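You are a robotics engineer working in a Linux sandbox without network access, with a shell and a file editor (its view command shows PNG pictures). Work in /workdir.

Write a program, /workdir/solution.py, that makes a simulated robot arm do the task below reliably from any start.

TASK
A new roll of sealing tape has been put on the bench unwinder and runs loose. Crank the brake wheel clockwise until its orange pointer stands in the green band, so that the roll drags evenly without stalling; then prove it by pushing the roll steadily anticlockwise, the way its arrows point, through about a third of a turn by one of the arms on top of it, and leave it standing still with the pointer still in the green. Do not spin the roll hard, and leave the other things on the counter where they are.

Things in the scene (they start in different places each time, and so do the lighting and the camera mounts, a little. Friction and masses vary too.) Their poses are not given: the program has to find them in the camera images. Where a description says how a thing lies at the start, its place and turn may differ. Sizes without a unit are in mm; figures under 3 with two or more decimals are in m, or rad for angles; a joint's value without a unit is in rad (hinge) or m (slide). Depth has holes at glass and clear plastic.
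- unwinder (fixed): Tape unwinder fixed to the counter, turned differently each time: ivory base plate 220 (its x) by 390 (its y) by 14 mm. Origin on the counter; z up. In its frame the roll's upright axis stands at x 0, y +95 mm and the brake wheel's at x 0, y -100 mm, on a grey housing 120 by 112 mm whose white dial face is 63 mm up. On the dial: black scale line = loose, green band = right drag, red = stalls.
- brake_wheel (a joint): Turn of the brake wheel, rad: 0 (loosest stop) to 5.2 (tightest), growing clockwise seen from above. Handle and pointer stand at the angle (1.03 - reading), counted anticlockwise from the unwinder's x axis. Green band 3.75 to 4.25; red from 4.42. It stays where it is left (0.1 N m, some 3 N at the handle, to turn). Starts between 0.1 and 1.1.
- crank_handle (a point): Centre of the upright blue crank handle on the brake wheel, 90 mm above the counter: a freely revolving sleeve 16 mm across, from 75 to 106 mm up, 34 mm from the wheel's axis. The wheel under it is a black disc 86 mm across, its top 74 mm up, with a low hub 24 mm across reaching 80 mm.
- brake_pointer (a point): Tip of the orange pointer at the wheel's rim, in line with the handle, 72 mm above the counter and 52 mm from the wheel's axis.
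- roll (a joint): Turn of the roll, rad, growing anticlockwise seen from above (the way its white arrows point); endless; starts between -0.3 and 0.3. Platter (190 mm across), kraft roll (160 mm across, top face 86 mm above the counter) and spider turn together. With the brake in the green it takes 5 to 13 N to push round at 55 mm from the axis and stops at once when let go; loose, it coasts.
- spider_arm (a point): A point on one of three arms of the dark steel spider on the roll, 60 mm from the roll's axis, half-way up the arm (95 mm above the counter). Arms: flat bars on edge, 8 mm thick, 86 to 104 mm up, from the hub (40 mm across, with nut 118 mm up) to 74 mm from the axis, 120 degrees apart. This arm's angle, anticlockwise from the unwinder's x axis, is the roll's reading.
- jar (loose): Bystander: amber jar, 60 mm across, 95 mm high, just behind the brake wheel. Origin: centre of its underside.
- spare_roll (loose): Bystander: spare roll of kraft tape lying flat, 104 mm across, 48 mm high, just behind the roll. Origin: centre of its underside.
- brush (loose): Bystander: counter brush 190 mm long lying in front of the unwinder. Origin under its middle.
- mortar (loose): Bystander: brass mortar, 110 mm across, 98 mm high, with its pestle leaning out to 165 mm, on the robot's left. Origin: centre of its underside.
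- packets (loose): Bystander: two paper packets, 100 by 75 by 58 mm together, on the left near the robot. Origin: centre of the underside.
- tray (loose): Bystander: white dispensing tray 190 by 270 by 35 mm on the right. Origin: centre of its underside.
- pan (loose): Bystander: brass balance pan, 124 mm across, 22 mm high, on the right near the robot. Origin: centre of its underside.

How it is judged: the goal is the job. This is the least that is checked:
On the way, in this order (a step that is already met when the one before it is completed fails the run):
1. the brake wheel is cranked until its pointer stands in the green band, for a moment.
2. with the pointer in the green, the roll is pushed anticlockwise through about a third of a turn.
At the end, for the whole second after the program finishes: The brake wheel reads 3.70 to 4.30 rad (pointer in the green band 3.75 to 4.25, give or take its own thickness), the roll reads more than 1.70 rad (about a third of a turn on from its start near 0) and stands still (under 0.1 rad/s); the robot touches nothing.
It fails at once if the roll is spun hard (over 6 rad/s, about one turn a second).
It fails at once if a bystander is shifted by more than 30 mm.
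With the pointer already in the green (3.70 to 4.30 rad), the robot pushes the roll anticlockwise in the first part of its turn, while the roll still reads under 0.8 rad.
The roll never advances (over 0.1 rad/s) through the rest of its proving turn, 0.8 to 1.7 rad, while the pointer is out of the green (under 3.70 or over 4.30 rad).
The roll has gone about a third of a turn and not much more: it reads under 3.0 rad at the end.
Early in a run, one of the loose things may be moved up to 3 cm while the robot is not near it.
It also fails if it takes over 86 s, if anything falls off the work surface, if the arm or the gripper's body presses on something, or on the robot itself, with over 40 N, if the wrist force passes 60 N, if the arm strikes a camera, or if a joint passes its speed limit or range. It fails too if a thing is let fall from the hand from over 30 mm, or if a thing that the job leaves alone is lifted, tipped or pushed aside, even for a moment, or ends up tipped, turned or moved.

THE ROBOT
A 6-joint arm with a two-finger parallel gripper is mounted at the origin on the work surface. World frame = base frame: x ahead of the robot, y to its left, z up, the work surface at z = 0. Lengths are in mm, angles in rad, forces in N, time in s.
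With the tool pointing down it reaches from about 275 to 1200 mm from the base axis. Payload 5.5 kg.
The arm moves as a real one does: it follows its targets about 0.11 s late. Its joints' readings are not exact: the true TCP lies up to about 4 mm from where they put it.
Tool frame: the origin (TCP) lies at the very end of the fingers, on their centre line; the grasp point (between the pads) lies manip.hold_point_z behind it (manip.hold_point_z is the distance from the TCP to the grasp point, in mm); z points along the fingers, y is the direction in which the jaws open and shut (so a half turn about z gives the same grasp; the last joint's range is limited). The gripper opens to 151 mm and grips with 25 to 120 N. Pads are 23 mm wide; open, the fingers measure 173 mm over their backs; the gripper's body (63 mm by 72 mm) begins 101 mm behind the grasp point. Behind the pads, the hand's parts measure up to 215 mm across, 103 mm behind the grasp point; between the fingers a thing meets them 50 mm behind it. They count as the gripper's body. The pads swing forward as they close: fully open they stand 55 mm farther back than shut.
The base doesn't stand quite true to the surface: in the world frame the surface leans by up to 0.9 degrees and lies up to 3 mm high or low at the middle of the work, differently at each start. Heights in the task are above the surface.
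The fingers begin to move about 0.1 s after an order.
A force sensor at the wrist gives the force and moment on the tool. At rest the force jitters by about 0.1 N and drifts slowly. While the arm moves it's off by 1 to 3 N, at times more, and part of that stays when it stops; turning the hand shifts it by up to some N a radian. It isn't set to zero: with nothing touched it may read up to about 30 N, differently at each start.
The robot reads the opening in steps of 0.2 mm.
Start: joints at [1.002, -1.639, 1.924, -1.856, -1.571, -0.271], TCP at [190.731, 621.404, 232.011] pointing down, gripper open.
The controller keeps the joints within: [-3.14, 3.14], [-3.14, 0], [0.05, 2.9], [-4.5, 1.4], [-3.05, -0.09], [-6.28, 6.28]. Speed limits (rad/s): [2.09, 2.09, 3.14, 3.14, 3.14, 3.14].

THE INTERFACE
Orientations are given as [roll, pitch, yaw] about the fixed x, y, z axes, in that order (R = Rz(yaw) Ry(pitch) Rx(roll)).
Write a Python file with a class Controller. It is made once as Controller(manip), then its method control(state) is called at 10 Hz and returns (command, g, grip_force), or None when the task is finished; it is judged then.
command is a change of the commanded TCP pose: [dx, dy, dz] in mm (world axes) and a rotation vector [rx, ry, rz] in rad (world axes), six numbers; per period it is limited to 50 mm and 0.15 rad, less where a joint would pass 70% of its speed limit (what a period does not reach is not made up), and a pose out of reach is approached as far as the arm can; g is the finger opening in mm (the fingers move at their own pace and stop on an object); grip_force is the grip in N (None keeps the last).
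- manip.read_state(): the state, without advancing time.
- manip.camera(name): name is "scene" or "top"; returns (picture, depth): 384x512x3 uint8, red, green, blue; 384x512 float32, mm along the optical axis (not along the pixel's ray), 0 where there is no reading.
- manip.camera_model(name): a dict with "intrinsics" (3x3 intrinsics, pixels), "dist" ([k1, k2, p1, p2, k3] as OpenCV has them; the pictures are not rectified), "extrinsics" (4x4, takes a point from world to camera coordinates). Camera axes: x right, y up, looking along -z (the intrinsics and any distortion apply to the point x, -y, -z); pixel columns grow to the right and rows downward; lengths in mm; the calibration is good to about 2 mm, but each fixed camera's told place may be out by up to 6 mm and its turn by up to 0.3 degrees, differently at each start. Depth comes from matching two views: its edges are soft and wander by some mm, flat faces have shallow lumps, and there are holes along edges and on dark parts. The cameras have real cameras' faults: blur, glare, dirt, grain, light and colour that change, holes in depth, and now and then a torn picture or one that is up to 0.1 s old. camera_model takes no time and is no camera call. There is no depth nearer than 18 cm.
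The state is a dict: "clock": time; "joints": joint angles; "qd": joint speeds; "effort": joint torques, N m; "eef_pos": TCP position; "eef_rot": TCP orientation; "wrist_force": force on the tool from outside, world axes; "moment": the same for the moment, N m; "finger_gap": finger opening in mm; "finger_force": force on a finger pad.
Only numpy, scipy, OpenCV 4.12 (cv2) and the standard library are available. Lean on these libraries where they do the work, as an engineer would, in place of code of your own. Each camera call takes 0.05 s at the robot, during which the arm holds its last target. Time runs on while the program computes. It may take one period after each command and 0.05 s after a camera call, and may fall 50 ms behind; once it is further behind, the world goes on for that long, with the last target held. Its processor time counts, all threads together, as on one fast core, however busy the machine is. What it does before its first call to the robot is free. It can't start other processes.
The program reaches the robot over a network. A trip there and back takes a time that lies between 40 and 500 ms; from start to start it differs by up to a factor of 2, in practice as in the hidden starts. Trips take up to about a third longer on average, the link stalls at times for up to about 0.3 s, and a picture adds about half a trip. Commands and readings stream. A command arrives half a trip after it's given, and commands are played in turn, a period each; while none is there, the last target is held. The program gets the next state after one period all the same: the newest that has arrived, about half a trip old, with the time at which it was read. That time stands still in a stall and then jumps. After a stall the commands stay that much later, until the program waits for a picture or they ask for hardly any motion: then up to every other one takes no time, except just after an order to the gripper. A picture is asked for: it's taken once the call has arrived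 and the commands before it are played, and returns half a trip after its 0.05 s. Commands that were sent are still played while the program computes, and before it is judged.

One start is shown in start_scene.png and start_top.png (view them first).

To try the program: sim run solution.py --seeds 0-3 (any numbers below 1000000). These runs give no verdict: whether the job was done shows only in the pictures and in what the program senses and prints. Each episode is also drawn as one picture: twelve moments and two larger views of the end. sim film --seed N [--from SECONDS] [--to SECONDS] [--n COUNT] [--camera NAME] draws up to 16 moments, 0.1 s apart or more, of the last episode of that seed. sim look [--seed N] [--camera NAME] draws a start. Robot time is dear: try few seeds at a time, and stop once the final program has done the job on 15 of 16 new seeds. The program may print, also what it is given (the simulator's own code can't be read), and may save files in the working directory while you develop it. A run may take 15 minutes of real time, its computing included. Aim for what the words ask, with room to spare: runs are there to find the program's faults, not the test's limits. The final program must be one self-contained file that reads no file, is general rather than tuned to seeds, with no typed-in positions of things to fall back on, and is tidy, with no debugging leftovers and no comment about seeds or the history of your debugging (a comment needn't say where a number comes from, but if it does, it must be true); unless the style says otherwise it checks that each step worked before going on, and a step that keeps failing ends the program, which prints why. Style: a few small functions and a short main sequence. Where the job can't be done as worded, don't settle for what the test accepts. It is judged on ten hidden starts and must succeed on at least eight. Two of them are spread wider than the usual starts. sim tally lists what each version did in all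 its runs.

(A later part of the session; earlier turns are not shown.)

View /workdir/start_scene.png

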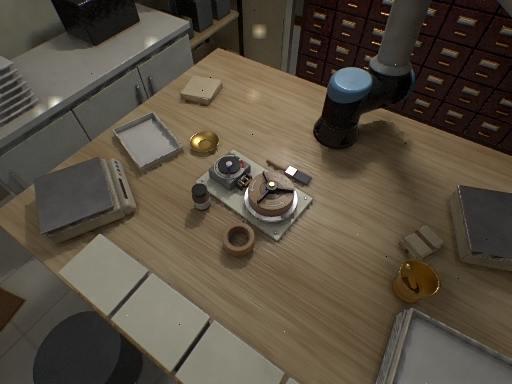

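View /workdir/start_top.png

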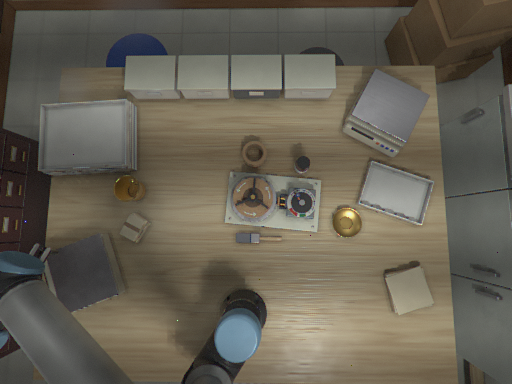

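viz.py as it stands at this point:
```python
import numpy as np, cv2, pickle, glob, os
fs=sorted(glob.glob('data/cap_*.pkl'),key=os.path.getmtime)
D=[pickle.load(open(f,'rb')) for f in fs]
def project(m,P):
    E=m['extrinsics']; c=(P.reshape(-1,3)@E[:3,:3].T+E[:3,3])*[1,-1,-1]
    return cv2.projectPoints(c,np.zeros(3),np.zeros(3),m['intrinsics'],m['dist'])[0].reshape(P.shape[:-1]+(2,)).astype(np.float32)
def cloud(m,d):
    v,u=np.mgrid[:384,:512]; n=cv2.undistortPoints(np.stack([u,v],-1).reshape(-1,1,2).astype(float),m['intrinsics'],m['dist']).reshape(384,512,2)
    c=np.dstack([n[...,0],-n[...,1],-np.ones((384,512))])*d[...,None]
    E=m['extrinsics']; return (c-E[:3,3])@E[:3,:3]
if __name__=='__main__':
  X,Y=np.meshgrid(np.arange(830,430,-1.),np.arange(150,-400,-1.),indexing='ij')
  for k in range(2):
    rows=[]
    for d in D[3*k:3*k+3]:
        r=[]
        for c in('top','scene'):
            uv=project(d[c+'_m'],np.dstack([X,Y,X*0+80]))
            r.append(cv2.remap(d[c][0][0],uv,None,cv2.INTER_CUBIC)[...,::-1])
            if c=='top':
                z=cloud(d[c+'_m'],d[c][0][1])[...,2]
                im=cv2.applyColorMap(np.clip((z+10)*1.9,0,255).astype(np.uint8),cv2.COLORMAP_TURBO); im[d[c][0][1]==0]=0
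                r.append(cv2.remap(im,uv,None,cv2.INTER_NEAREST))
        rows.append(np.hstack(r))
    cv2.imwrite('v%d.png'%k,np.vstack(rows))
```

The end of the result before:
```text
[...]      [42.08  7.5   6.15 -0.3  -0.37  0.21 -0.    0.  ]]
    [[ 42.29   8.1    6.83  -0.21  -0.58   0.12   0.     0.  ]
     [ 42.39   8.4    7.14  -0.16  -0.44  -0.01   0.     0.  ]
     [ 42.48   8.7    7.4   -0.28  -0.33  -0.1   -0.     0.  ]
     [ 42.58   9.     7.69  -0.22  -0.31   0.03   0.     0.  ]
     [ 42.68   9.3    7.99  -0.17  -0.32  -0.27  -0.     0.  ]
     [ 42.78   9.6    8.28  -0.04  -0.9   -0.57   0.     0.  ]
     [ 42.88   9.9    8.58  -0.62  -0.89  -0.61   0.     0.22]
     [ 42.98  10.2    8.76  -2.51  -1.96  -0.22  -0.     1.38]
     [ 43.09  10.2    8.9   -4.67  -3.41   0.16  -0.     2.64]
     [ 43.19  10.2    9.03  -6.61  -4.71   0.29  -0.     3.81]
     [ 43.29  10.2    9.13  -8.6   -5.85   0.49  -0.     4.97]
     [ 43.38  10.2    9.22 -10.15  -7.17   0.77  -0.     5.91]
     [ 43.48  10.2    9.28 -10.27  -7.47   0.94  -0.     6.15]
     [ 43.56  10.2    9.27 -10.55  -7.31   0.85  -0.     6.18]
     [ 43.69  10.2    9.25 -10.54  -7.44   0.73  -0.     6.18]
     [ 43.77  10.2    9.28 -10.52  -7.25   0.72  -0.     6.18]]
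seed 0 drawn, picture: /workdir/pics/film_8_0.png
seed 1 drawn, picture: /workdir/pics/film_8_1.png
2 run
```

```bash
cd /workdir; cat > v2.py <<'E'
from viz import *
from scipy.spatial.transform import Rotation
rows=[]
for f in sorted(glob.glob('data/e1_*'))[::-1]:
    d=pickle.load(open(f,'rb')); m=d['scene_m']
    for st,fr,top in d['shots']:
        u,v=project(m,st['eef_pos'][None])[0].astype(int)
        a=cv2.resize(fr[0][0][v-55:v+25,u-40:u+40,::-1],(320,320),interpolation=cv2.INTER_CUBIC)
        dep=np.median([x[1] for x in fr],0); C=cloud(m,dep)
        im=cv2.applyColorMap(np.clip(C[...,2]*.8,0,255).astype(np.uint8),cv2.COLORMAP_TURBO); im[dep==0]=0
        b=cv2.resize(im[v-55:v+25,u-40:u+40],(320,320),interpolation=0)
        L=(C[dep>0]-st['eef_pos'])@Rotation.from_euler('z',st['eef_rot'][2]).as_matrix()
        L=L[(abs(L[:,:2]).max(1)<78)&(L[:,2]>-30)&(L[:,2]<128)]
        r=[a,b]
        for ax in(0,1):
            c=np.full((320,320,3),255,np.uint8)
            for k in range(0,320,20): c[k]=225;c[:,k]=225
            c[260]=0;c[:,160]=0
            for p in L: cv2.circle(c,(int(160+2*p[ax]),int(260-2*p[2])),1,(200,0,0),-1)
            r.append(c)
        r.append(top[0][40:360,100:420,::-1])
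        rows.append(np.hstack(r))
cv2.imwrite('v0.png',np.vstack(rows[:3]));cv2.imwrite('v1.png',np.vstack(rows[3:]))
E
python3 v2.py
```

View /workdir/v0.png

View /workdir/v1.png

View /workdir/pics/film_8_0.png

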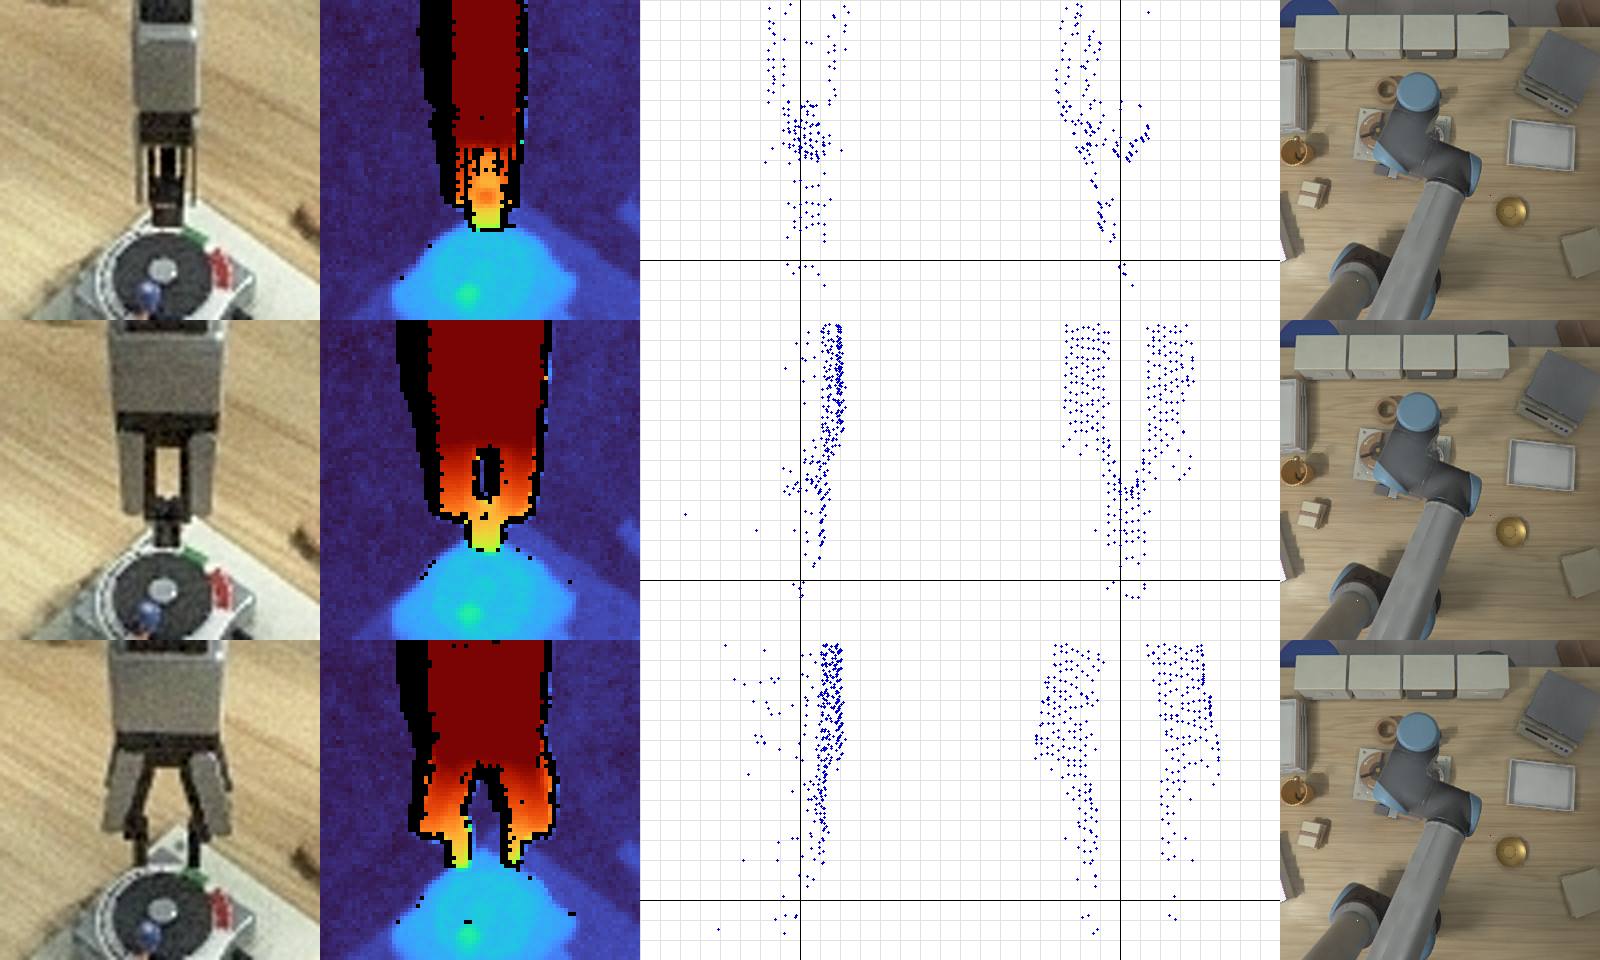

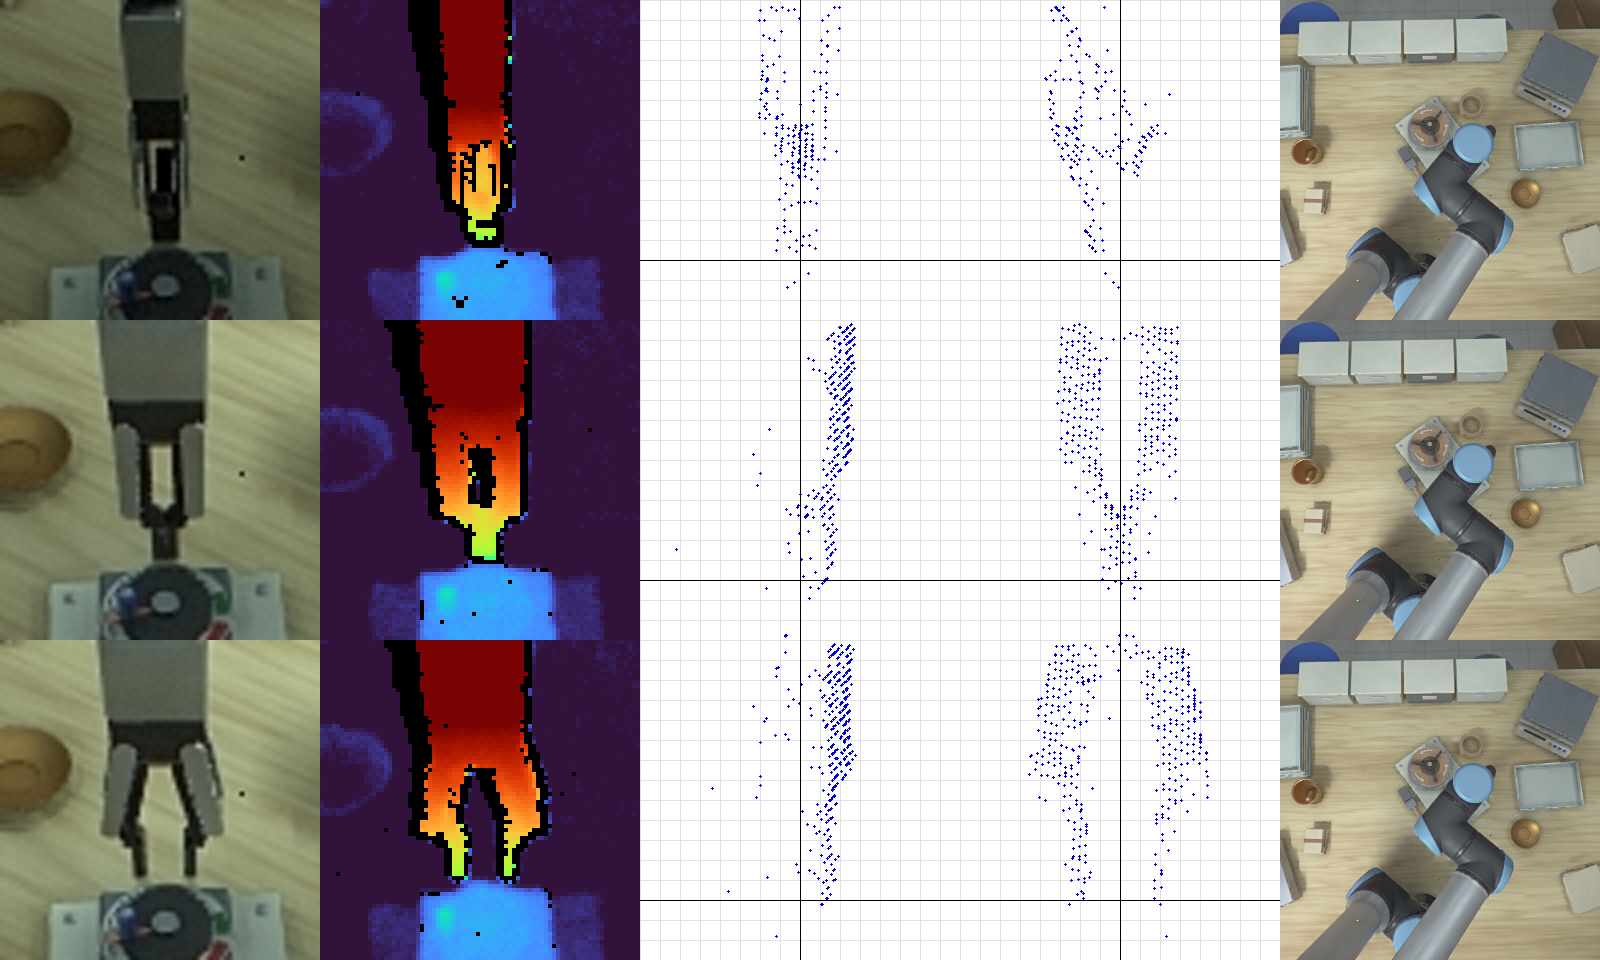

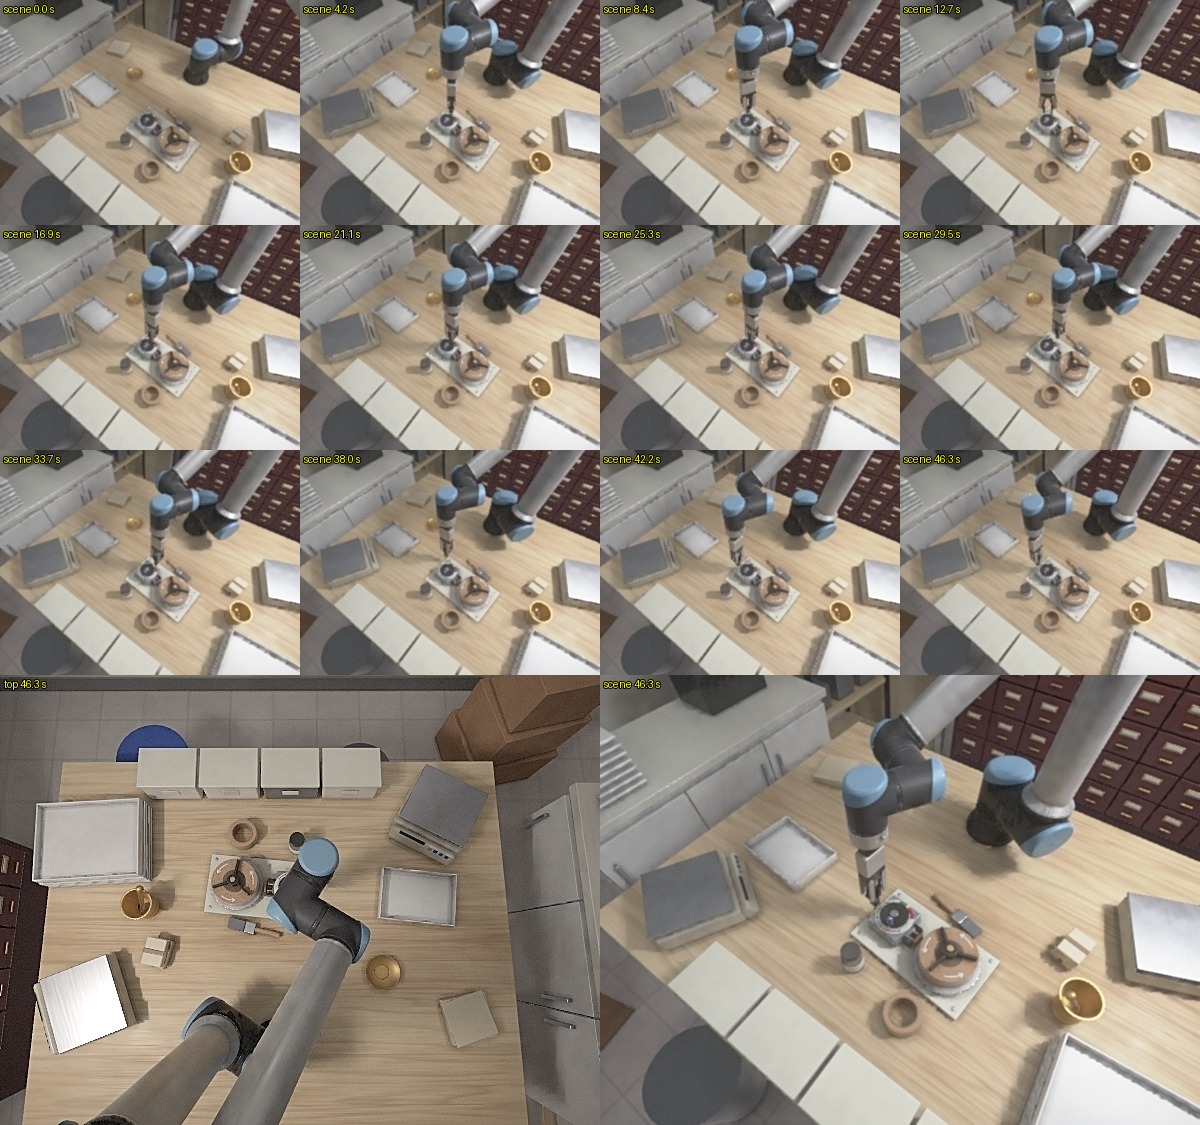

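```bash
cd /workdir; cat > v3.py <<'E'
from viz import *
from scipy.spatial.transform import Rotation
np.set_printoptions(precision=2,suppress=True,linewidth=150)
r=[]
for f in sorted(glob.glob('data/e1_*'))[::-1]:
    d=pickle.load(open(f,'rb')); m=d['scene_m']
    st,fr,top=d['shots'][1]
    R=Rotation.from_euler('z',st['eef_rot'][2]).as_matrix(); eye=(np.linalg.inv(m['extrinsics'])[:3,3]-st['eef_pos'])@R; print(eye)
    for dep in [x[1] for x in fr]+[np.median([x[1] for x in fr],0)]:
        L=(cloud(m,dep)[dep>0]-st['eef_pos'])@R
        L=L[(abs(L[:,:2]).max(1)<60)&(L[:,2]>-30)&(L[:,2]<400)]
        k=L[abs(L[:,2]-100)<25]; x=np.median(k[:,0]); y=np.percentile(k[:,1],[10,90]).mean()
        b=L[abs(L[:,2]-190)<25]
        t=L[(L[:,2]<40)&(abs(L[:,1]-y)<12)]; s=(x-6.5-eye[0])/(t[:,0]-eye[0]); z=eye[2]+s*(t[:,2]-eye[2])
        print(len(k),round(x,1),round(y,1),'body',np.median(b[:,0]).round(1),np.percentile(b[:,1],[10,90]).mean().round(1),'pad',np.median(t[z>15,0]).round(1),np.sort(z)[:12])
    for ax in(0,1):
        c=np.full((900,320,3),255,np.uint8)
        c[::20]=225;c[:,::20]=225;c[40::200]=120;c[:,160]=0
        for p in L: cv2.circle(c,(int(160+2*p[ax]),int(840-2*p[2])),1,(200,0,0),-1)
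        r.append(c)
cv2.imwrite('v0.png',np.hstack(r))
E
python3 v3.py
```

View /workdir/v0.png

```text
[515.36  19.66 791.64]
159 18.6 3.4 body 18.8 3.3 pad 10.3 [ 9.44 14.31 14.49 14.68 14.86 15.04 15.23 19.87 20.05 20.23 20.41 20.59]
158 18.4 2.4 body 19.4 4.0 pad 11.1 [ 8.91  9.1   9.28  9.47 14.15 14.34 14.52 14.7  14.88 15.07 19.53 19.71]
154 18.9 3.4 body 19.1 4.0 pad 10.0 [ 9.69  9.87 10.06 14.74 14.92 15.11 15.29 15.47 15.66 20.29 20.47 20.66]
164 18.8 3.3 body 19.2 3.9 pad 10.6 [ 9.49  9.67  9.86 14.54 14.73 14.91 15.09 15.28 15.46 15.64 20.1  20.28]
[666.71  35.75 752.95]
168 23.1 -0.4 body 21.8 -0.3 pad 11.6 [ 4.22  4.25  4.28  4.32  4.35  9.08  9.11  9.15  9.18  9.21  9.24 13.91]
159 21.9 -0.1 body 21.8 -0.1 pad 11.1 [-1.99 -1.96  2.89  2.92  2.95  2.98  3.02  3.05  7.76  7.79  7.82  7.85]
163 22.0 -0.4 body 22.2 -0.2 pad 14.3 [-1.99  2.92  2.96  2.99  3.02  3.05  3.09  7.8   7.83  7.86  7.89  7.92]
169 22.6 -0.4 body 22.0 -0.4 pad 12.5 [-1.29 -1.26 -1.22  3.62  3.65  3.68  3.71  3.75  3.78  8.48  8.51  8.55]
```

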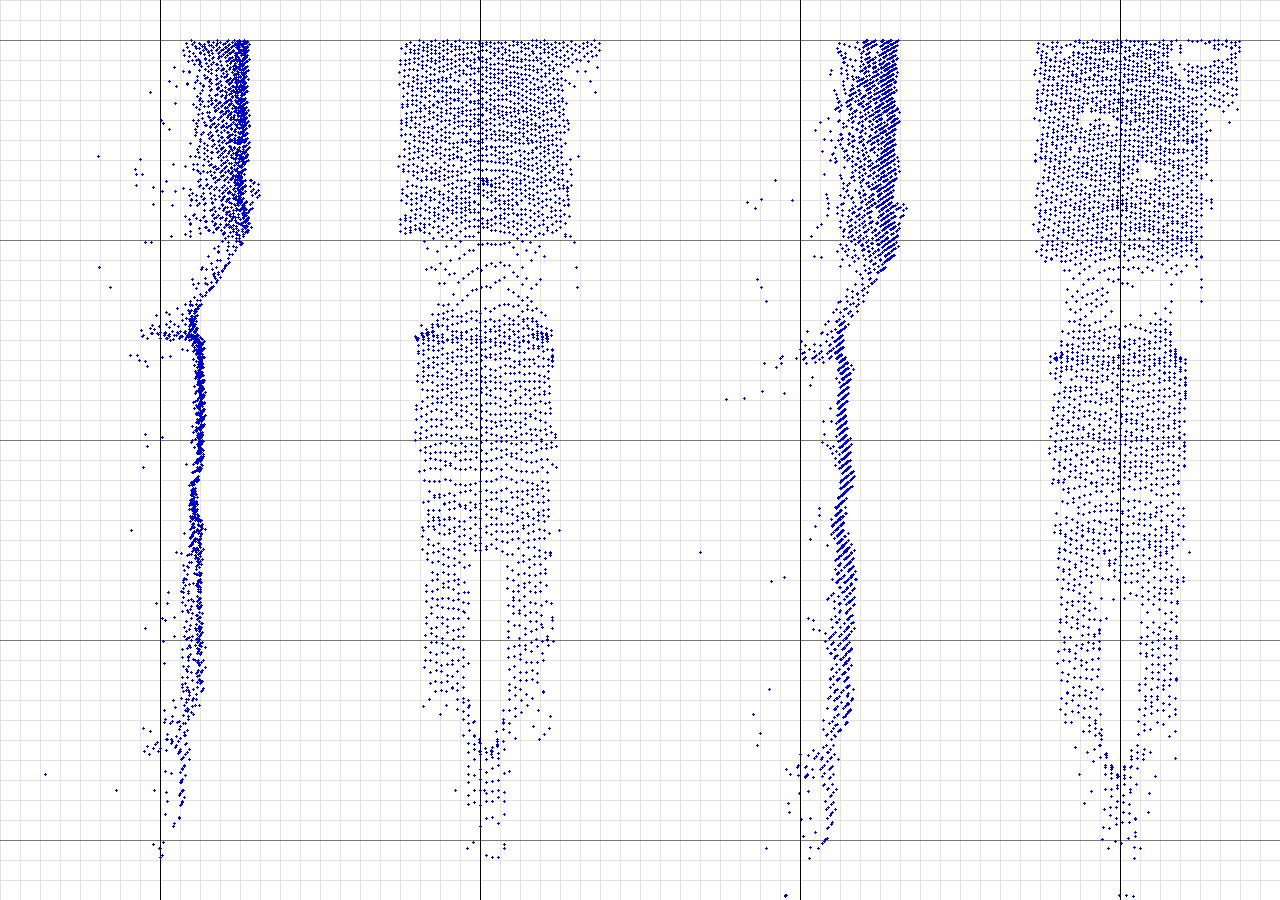

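```bash
cd /workdir; cat > solution.py <<'E'
"""Crank the unwinder's brake into the green band, then prove it by pushing the roll round.

The unwinder is found in both depth pictures, and a look at the robot's own hand ties the
scene camera to the arm. Handle and spider arm are pushed from between loosely open jaws,
so that the stiff arm never fights a pivot. Units: mm, rad, N, s.
"""
from collections import namedtuple

import cv2
import numpy as np
from scipy.optimize import least_squares
from scipy.spatial import cKDTree
from scipy.spatial.transform import Rotation

PERIOD = 0.1
TRIES = 3
GREEN = 4.0              # brake reading in the middle of the green band
THIRD = 2 * np.pi / 3
TOLERANCE = 0.13         # a reading this close to its goal is accepted
HOVER = 150.0            # fingertip height that clears the whole unwinder
JAW_GAP = 30.0           # opening that straddles the handle or a spider arm
JAW_FORCE = 60.0
BLOCKED_FORCE = 28.0     # change of wrist force that stops a guarded move
MIN_DRAG = 1.0           # pad force that shows the roll is being pushed against its brake
HAND_FACE = 20.0         # from the tool axis to the broad face of the hand
HAND_SHOULDER = 245.5    # from the shut fingertips up to the top of the hand's body

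# A turning part, in the unwinder's frame. Its `count` lugs (handle, spider arms) stand at the
# angle zero + sense * reading, are seen above `floor` within `ring` (inner and outer radius),
# and are pushed with the fingertips at `radius` and `height`, trailing the tool by `lag`.
Rotor = namedtuple("Rotor", "name axis zero sense count floor ring radius height lag")
WHEEL = Rotor("brake wheel", axis=(0, -100), zero=1.03, sense=-1, count=1, floor=84,
              ring=(20, 48), radius=33, height=87, lag=np.arcsin((JAW_GAP - 16) / 2 / 34))
ROLL = Rotor("roll", axis=(0, 95), zero=0.0, sense=1, count=3, floor=92,
             ring=(34, 72), radius=54, height=93, lag=np.arcsin((JAW_GAP - 8) / 2 / 66))


class StepFailed(Exception):
    """A step of the job could not be done; the message says why."""


# ---------------------------------------------------------------- seeing

def see(manip, camera):
    """World points from the median of three depth pictures."""
    depth = np.median([manip.camera(camera)[1] for _ in range(3)], axis=0)
    model = manip.camera_model(camera)
    rows, cols = np.nonzero(depth)
    pixels = np.c_[cols, rows].astype(float)[:, None]
    rays = cv2.undistortPoints(pixels, model["intrinsics"], model["dist"])[:, 0]
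    points = np.c_[rays, np.ones(len(rays))] * [1, -1, -1] * depth[rows, cols, None]
    return (points - model["extrinsics"][:3, 3]) @ model["extrinsics"][:3, :3]


class Frame:
    """A frame at pose (x, y, z, yaw) on a surface with the given slope along x and y."""

    def __init__(self, pose, slope=(0.0, 0.0)):
        self.pose, self.slope = pose, slope
        self.origin, self.yaw = pose[:3], pose[3]
        lean = Rotation.from_rotvec([slope[1], -slope[0], 0])
        self.axes = (lean * Rotation.from_euler("z", self.yaw)).as_matrix()

    def local(self, points):
        return (points - self.origin) @ self.axes

    def world(self, point):
        return self.axes @ point + self.origin


def fit_counter(points):
    """Coefficients (a, b, c) of the counter's plane z = a x + b y + c."""
    points = points[(points[:, 0] > 150) & (np.hypot(*points[:, :2].T) < 950)][::5]
    design, plane = np.c_[points[:, :2], np.ones(len(points))], np.zeros(3)
    for band in (25, 12, 6, 4):
        near = abs(design @ plane - points[:, 2]) < band
        plane = np.linalg.lstsq(design[near], points[near, 2], rcond=None)[0]
    return plane


def guess_unwinder(points, plane):
    """Rough pose: a free-standing disc as high as the roll, with the brake housing beside it."""
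    xy = points[:, :2]
    height = points[:, 2] - xy @ plane[:2] - plane[2]
    tops, housings = cKDTree(xy[abs(height - 88) < 10]), cKDTree(xy[abs(height - 68) < 11])
    spots = tops.data[::4]
    inside, around = (tops.query_ball_point(spots, r, return_length=True) for r in (80, 120))
    roll = spots[np.argmax(inside - 2 * (around - inside))]
    yaws = np.arange(-np.pi, np.pi, 0.02)
    to_wheel = np.c_[np.sin(yaws), -np.cos(yaws)]
    best = np.argmax(housings.query_ball_point(roll + 195 * to_wheel, 65, return_length=True))
    origin = roll + 95 * to_wheel[best]
    return np.r_[origin, origin @ plane[:2] + plane[2], yaws[best]]


def unwinder_distance(points):
    """Signed distance of points, in the unwinder's frame, from it or from the counter."""
    def solid(*beyond):
        return np.linalg.norm(np.maximum(beyond, 0), axis=0) + np.minimum(np.max(beyond, axis=0), 0)

    x, y, z = points.T
    y_roll, y_wheel = y - ROLL.axis[1], y - WHEEL.axis[1]
    return np.min([z,
                   solid(abs(x) - 110, abs(y) - 195, z - 14),
                   solid(abs(x) - 60, abs(y_wheel) - 56, z - 63),
                   solid(np.hypot(x, y_wheel) - 43, z - 74),
                   solid(np.hypot(x, y_wheel) - 12, z - 80),
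                   solid(np.hypot(x, y_roll) - 80, z - 86),
                   solid(np.hypot(x, y_roll) - 20, z - 106)], axis=0)


def find_unwinder(manip, camera, guess=None):
    """The unwinder's frame as this camera has it."""
    for _ in range(TRIES):
        points = see(manip, camera)
        plane = fit_counter(points)
        start = guess_unwinder(points, plane) if guess is None else guess
        near = points[(abs(Frame(start, plane[:2]).local(points)) < [125, 210, 130]).all(axis=1)]
        if len(near) < 1000:
            continue
        fit = least_squares(lambda pose: unwinder_distance(Frame(pose, plane[:2]).local(near)),
                            start, loss="cauchy", f_scale=2, x_scale=[1, 1, 1, 0.01])
        if np.mean(abs(fit.fun) < 4) > 0.6:
            return Frame(fit.x, plane[:2])
    raise StepFailed(f"the {camera} camera does not show the unwinder")


def rotor_reading(points, rotor, expected):
    """The reading nearest `expected` that fits the lugs among the points; None if unclear."""
    place = (points[:, :2] - rotor.axis) @ [1, 1j]
    rise = points[:, 2] - rotor.floor
    lug = (abs(place) > rotor.ring[0]) & (abs(place) < rotor.ring[1]) & (rise > 0) & (rise < 30)
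    off = rotor.sense * (np.angle(place[lug]) - rotor.zero) - expected
    votes = rise[lug] * np.exp(1j * rotor.count * off)
    agreed = votes[abs(np.angle(votes * votes.sum().conj())) < 0.6]
    if len(agreed) < 5 * rotor.count or abs(agreed.sum()) < 0.6 * abs(votes).sum():
        return None
    return expected + np.angle(agreed.sum()) / rotor.count


def read(manip, views, rotor, expected):
    """Read a rotor with the first camera that shows it clearly. The arm must be out of view."""
    for camera, frame in views.items():
        reading = rotor_reading(frame.local(see(manip, camera)), rotor, expected)
        if reading is not None:
            print(f"{rotor.name} reads {reading:.2f} rad ({camera} camera)")
            return reading
    raise StepFailed(f"neither camera shows how the {rotor.name} stands")


def hand_offset(points):
    """Where the shut hand's tip is seen, in a frame at the TCP with x towards the camera."""
    x, y, z = points[(abs(points[:, :2]) < 60).all(axis=1)].T
    face = (z > 80) & (z < 210)
    if face.sum() < 150:
        return None
    dx, dy = np.median(x[face]) - HAND_FACE, np.percentile(y[face], [10, 90]).mean()
    shoulder = (x - dx < HAND_FACE - 7) & (abs(y - dy) > 20) & (abs(z - HAND_SHOULDER) < 22)
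    if shoulder.sum() < 6:
        return None
    return np.array([dx, dy, np.median(z[shoulder]) - HAND_SHOULDER])


# ---------------------------------------------------------------- moving

def progress(seconds):
    """Fractions of a move, one per period: a steady pace, eased in and out."""
    pace = np.convolve(np.ones(int(seconds / PERIOD) + 1), np.ones(5))
    return np.cumsum(pace) / pace.sum()


class Arm:
    """Generators of commands for a tool that points down; poses are (x, y, z, yaw)."""

    def __init__(self, state):
        self.state = state
        self.home = self.target = np.r_[state["eef_pos"], state["eef_rot"][2]]
        self.gap = 0.0

    def command(self, pose):
        change, self.target = pose - self.target, pose
        return np.r_[change[:3], 0, 0, change[3]], self.gap, JAW_FORCE

    def follow(self, path, guarded=False):
        """Pass through the poses and return the pad forces; if guarded, back off when blocked."""
        rest, felt = self.state["wrist_force"], []
        for i, pose in enumerate(path):
            yield self.command(pose)
            felt.append(self.state["finger_force"])
            if guarded and np.linalg.norm(self.state["wrist_force"] - rest) > BLOCKED_FORCE:
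                yield from self.follow(path[i::-1][:10])
                raise StepFailed("the fingers met too much resistance")
        return felt

    def move(self, pose, speed=300.0, guarded=False):
        change = pose - self.target
        seconds = np.hypot(np.linalg.norm(change[:3]) / speed, change[3] / 1.3)
        yield from self.follow(self.target + np.outer(progress(seconds), change), guarded)

    def settle(self):
        for _ in range(30):
            yield self.command(self.target)
            error = np.linalg.norm(self.state["eef_pos"] - self.target[:3])
            if error < 1.0 and abs(self.state["qd"]).max() < 0.02:
                return
        raise StepFailed(f"the arm stopped {error:.0f} mm from its target")

    def rise(self):
        yield from self.move(np.r_[self.target[:2], self.home[2], self.target[3]], speed=150.0)

    def travel(self, pose):
        """Go to a pose by way of the start height, which clears everything on the counter."""
        yield from self.rise()
        yield from self.move(np.r_[pose[:2], self.home[2], pose[3]])
        yield from self.move(pose)
        yield from self.settle()


# ---------------------------------------------------------------- the job

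def tie_to_arm(manip, arm, seen):
    """Show the hand to the scene camera; return the unwinder's frame as the arm has it."""
    spot = seen.world([0, 0, HOVER + 15])
    to_camera = np.linalg.inv(manip.camera_model("scene")["extrinsics"])[:3, 3] - spot
    hand = Frame(np.r_[spot, np.arctan2(to_camera[1], to_camera[0])])
    yield from arm.travel(hand.pose)
    for _ in range(TRIES):
        offset = hand_offset(hand.local(see(manip, "scene")))
        if offset is not None and np.linalg.norm(offset) < 22:
            return Frame(seen.pose - np.r_[hand.axes @ offset, 0], seen.slope)
    raise StepFailed("the scene camera does not show the hand where it should be")


def turn(arm, unwinder, rotor, start, goal):
    """Straddle a lug, push it from one reading to another and withdraw; return the pad force."""
    first, last = rotor.zero + rotor.sense * np.array([start, goal])
    lead = last + np.sign(last - first) * rotor.lag
    # Half turns of the tool give the same straddle: take the one that keeps the wrist mid-range.
    twist = unwinder.yaw - np.pi * np.round((unwinder.yaw + (first + last) / 2) / np.pi)

    def pose(angle, height=rotor.height):
        xy = rotor.axis + rotor.radius * np.array([np.cos(angle), np.sin(angle)])
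        return np.r_[unwinder.world(np.r_[xy, height]), angle + twist]

    def arc(a, b, rate=0.6):
        return [pose(a + (b - a) * s) for s in progress(abs(b - a) / rate)]

    arm.gap = JAW_GAP
    yield from arm.travel(pose(first, HOVER - 25))
    yield from arm.move(pose(first), speed=30.0, guarded=True)
    felt = yield from arm.follow(arc(first, lead), guarded=True)
    yield from arm.follow([pose(lead)] * 3 + arc(lead, last))
    yield from arm.travel(np.r_[arm.home[:3], arm.target[3]])
    return np.median(felt)


def set_brake(manip, arm, views, unwinder, reading):
    for _ in range(TRIES):
        yield from turn(arm, unwinder, WHEEL, reading, GREEN)
        reading = read(manip, views, WHEEL, expected=2.6)
        if abs(reading - GREEN) < TOLERANCE:
            return
    raise StepFailed("the pointer does not come to stand in the green band")


def prove_roll(manip, arm, views, unwinder, reading):
    goal = max(reading, -0.1) + THIRD
    for _ in range(TRIES):
        drag = yield from turn(arm, unwinder, ROLL, reading, goal)
        # The spider looks the same after a third of a turn: the drag tells whether it went along.
        print(f"pad force while pushing the roll: {drag:.1f} N")
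        reading = read(manip, views, ROLL, expected=goal if drag > MIN_DRAG else reading)
        if abs(reading - goal) < TOLERANCE or reading > goal:
            return
    raise StepFailed("the roll does not go round a third of a turn")


def job(manip, arm):
    try:
        top = find_unwinder(manip, "top")
        views = {"top": top, "scene": find_unwinder(manip, "scene", top.pose)}
        brake = read(manip, views, WHEEL, expected=2.6)
        roll = read(manip, views, ROLL, expected=0.0)
        unwinder = yield from tie_to_arm(manip, arm, views["scene"])
        yield from set_brake(manip, arm, views, unwinder, brake)
        yield from prove_roll(manip, arm, views, unwinder, roll)
        if abs(read(manip, views, WHEEL, expected=GREEN) - GREEN) > 0.25:
            raise StepFailed("the pointer has left the green band")
        print("Done: the brake is in the green and the roll has been proved.")
    except StepFailed as reason:
        print(f"Stopped: {reason}.")
        yield from arm.rise()


class Controller:
    def __init__(self, manip):
        self.arm = Arm(manip.read_state())
        self.commands = job(manip, self.arm)

    def control(self, state):
        self.arm.state = state
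        return next(self.commands, None)
E
cat > off.py <<'E'
from viz import D
import solution as S, numpy as np, pickle, glob, time
np.set_printoptions(precision=2,suppress=True)
class M:
    def __init__(s,d): s.d=d; s.i=0
    def camera(s,c): s.i+=1; return s.d[c][s.i%len(s.d[c])]
    def camera_model(s,c): return s.d[c+'_m']
for d in D:
    m=M(d); t0=time.time(); t=S.find_unwinder(m,'top'); sc=S.find_unwinder(m,'scene',t.pose); print(t.pose,sc.pose,time.time()-t0)
    for c,f in(('top',t),('scene',sc)):
        print('  ',c,[np.array([S.rotor_reading(f.local(S.see(m,c)),r,0) for _ in range(3)],float) for r in(S.WHEEL,S.ROLL)])
for f in sorted(glob.glob('data/e1_*'))[::-1]:
    d=pickle.load(open(f,'rb')); st,d['scene'],_=d['shots'][1]
    print(S.hand_offset(S.Frame(np.r_[st['eef_pos'],st['eef_rot'][2]]).local(S.see(M(d),'scene'))))
E
python3 off.py
cat > tail.py <<'E'

import pickle as _pk, time as _t
_C=Controller
class _M:
    def __init__(s,m): s.m=m; s.shots=[]; s.camera_model=m.camera_model; s.read_state=m.read_state
    def camera(s,c): r=s.m.camera(c); s.shots.append((c,r)); return r
class Controller(_C):
    def __init__(s,m): s.mm=_M(m); s.log=[]; _C.__init__(s,s.mm)
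    def control(s,st):
        r=_C.control(s,st); s.log.append((st,s.arm.target))
        if r is None: _pk.dump(dict(log=s.log,shots=s.mm.shots,top_m=s.mm.camera_model('top'),scene_m=s.mm.camera_model('scene')),open('data/run_%d.pkl'%abs(s.mm.camera_model('top')['extrinsics'][0][3]*1000),'wb'))
        return r
E
```

```text
[581.04  41.35   4.84  -0.35] [571.65  45.26  -3.23  -0.36] 0.21606159210205078
   top [array([0.77, 0.75, 0.77]), array([0.15, 0.14, 0.14])]
   scene [array([0.79, 0.8 , 0.78]), array([0.15, 0.14, 0.15])]
[501.04 -47.45   0.53  -0.41] [499.98 -46.05  -5.03  -0.42] 0.2279338836669922
   top [array([0.53, 0.53, 0.52]), array([-0.11, -0.11, -0.11])]
   scene [array([0.53, 0.51, 0.52]), array([-0.09, -0.09, -0.09])]
[564.94  53.47   5.54  -0.1 ] [555.81  52.62  10.87  -0.11] 0.20572829246520996
   top [array([0.67, 0.67, 0.68]), array([-0.12, -0.13, -0.12])]
   scene [array([0.68, 0.69, 0.68]), array([-0.11, -0.1 , -0.1 ])]
[521.32 -92.87  -3.81  -0.94] [ 526.04 -102.04   -5.96   -0.94] 0.19944190979003906
   top [array([0.82, 0.83, 0.81]), array([0.24, 0.24, 0.24])]
   scene [array([0.76, 0.81, 0.78]), array([0.24, 0.25, 0.24])]
[519.37  36.5   -1.35  -0.2 ] [518.55  37.89   4.83  -0.21] 0.19011259078979492
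   top [array([0.71, 0.72, 0.73]), array([-0.09, -0.08, -0.08])]
   scene [array([0.77, 0.76, 0.76]), array([-0.07, -0.07, -0.07])]
[495.11 102.22   1.22  -0.19] [496.07  99.89   4.96  -0.19] 0.18674564361572266
   top [array([0.22, 0.24, 0.22]), array([-0.09, -0.09, -0.08])]
   scene [array([0.21, 0.24, 0.21]), array([-0.06, -0.07, -0.07])]
[-1.28  3.77  7.58]
[ 1.85 -0.33 -3.8 ]
```

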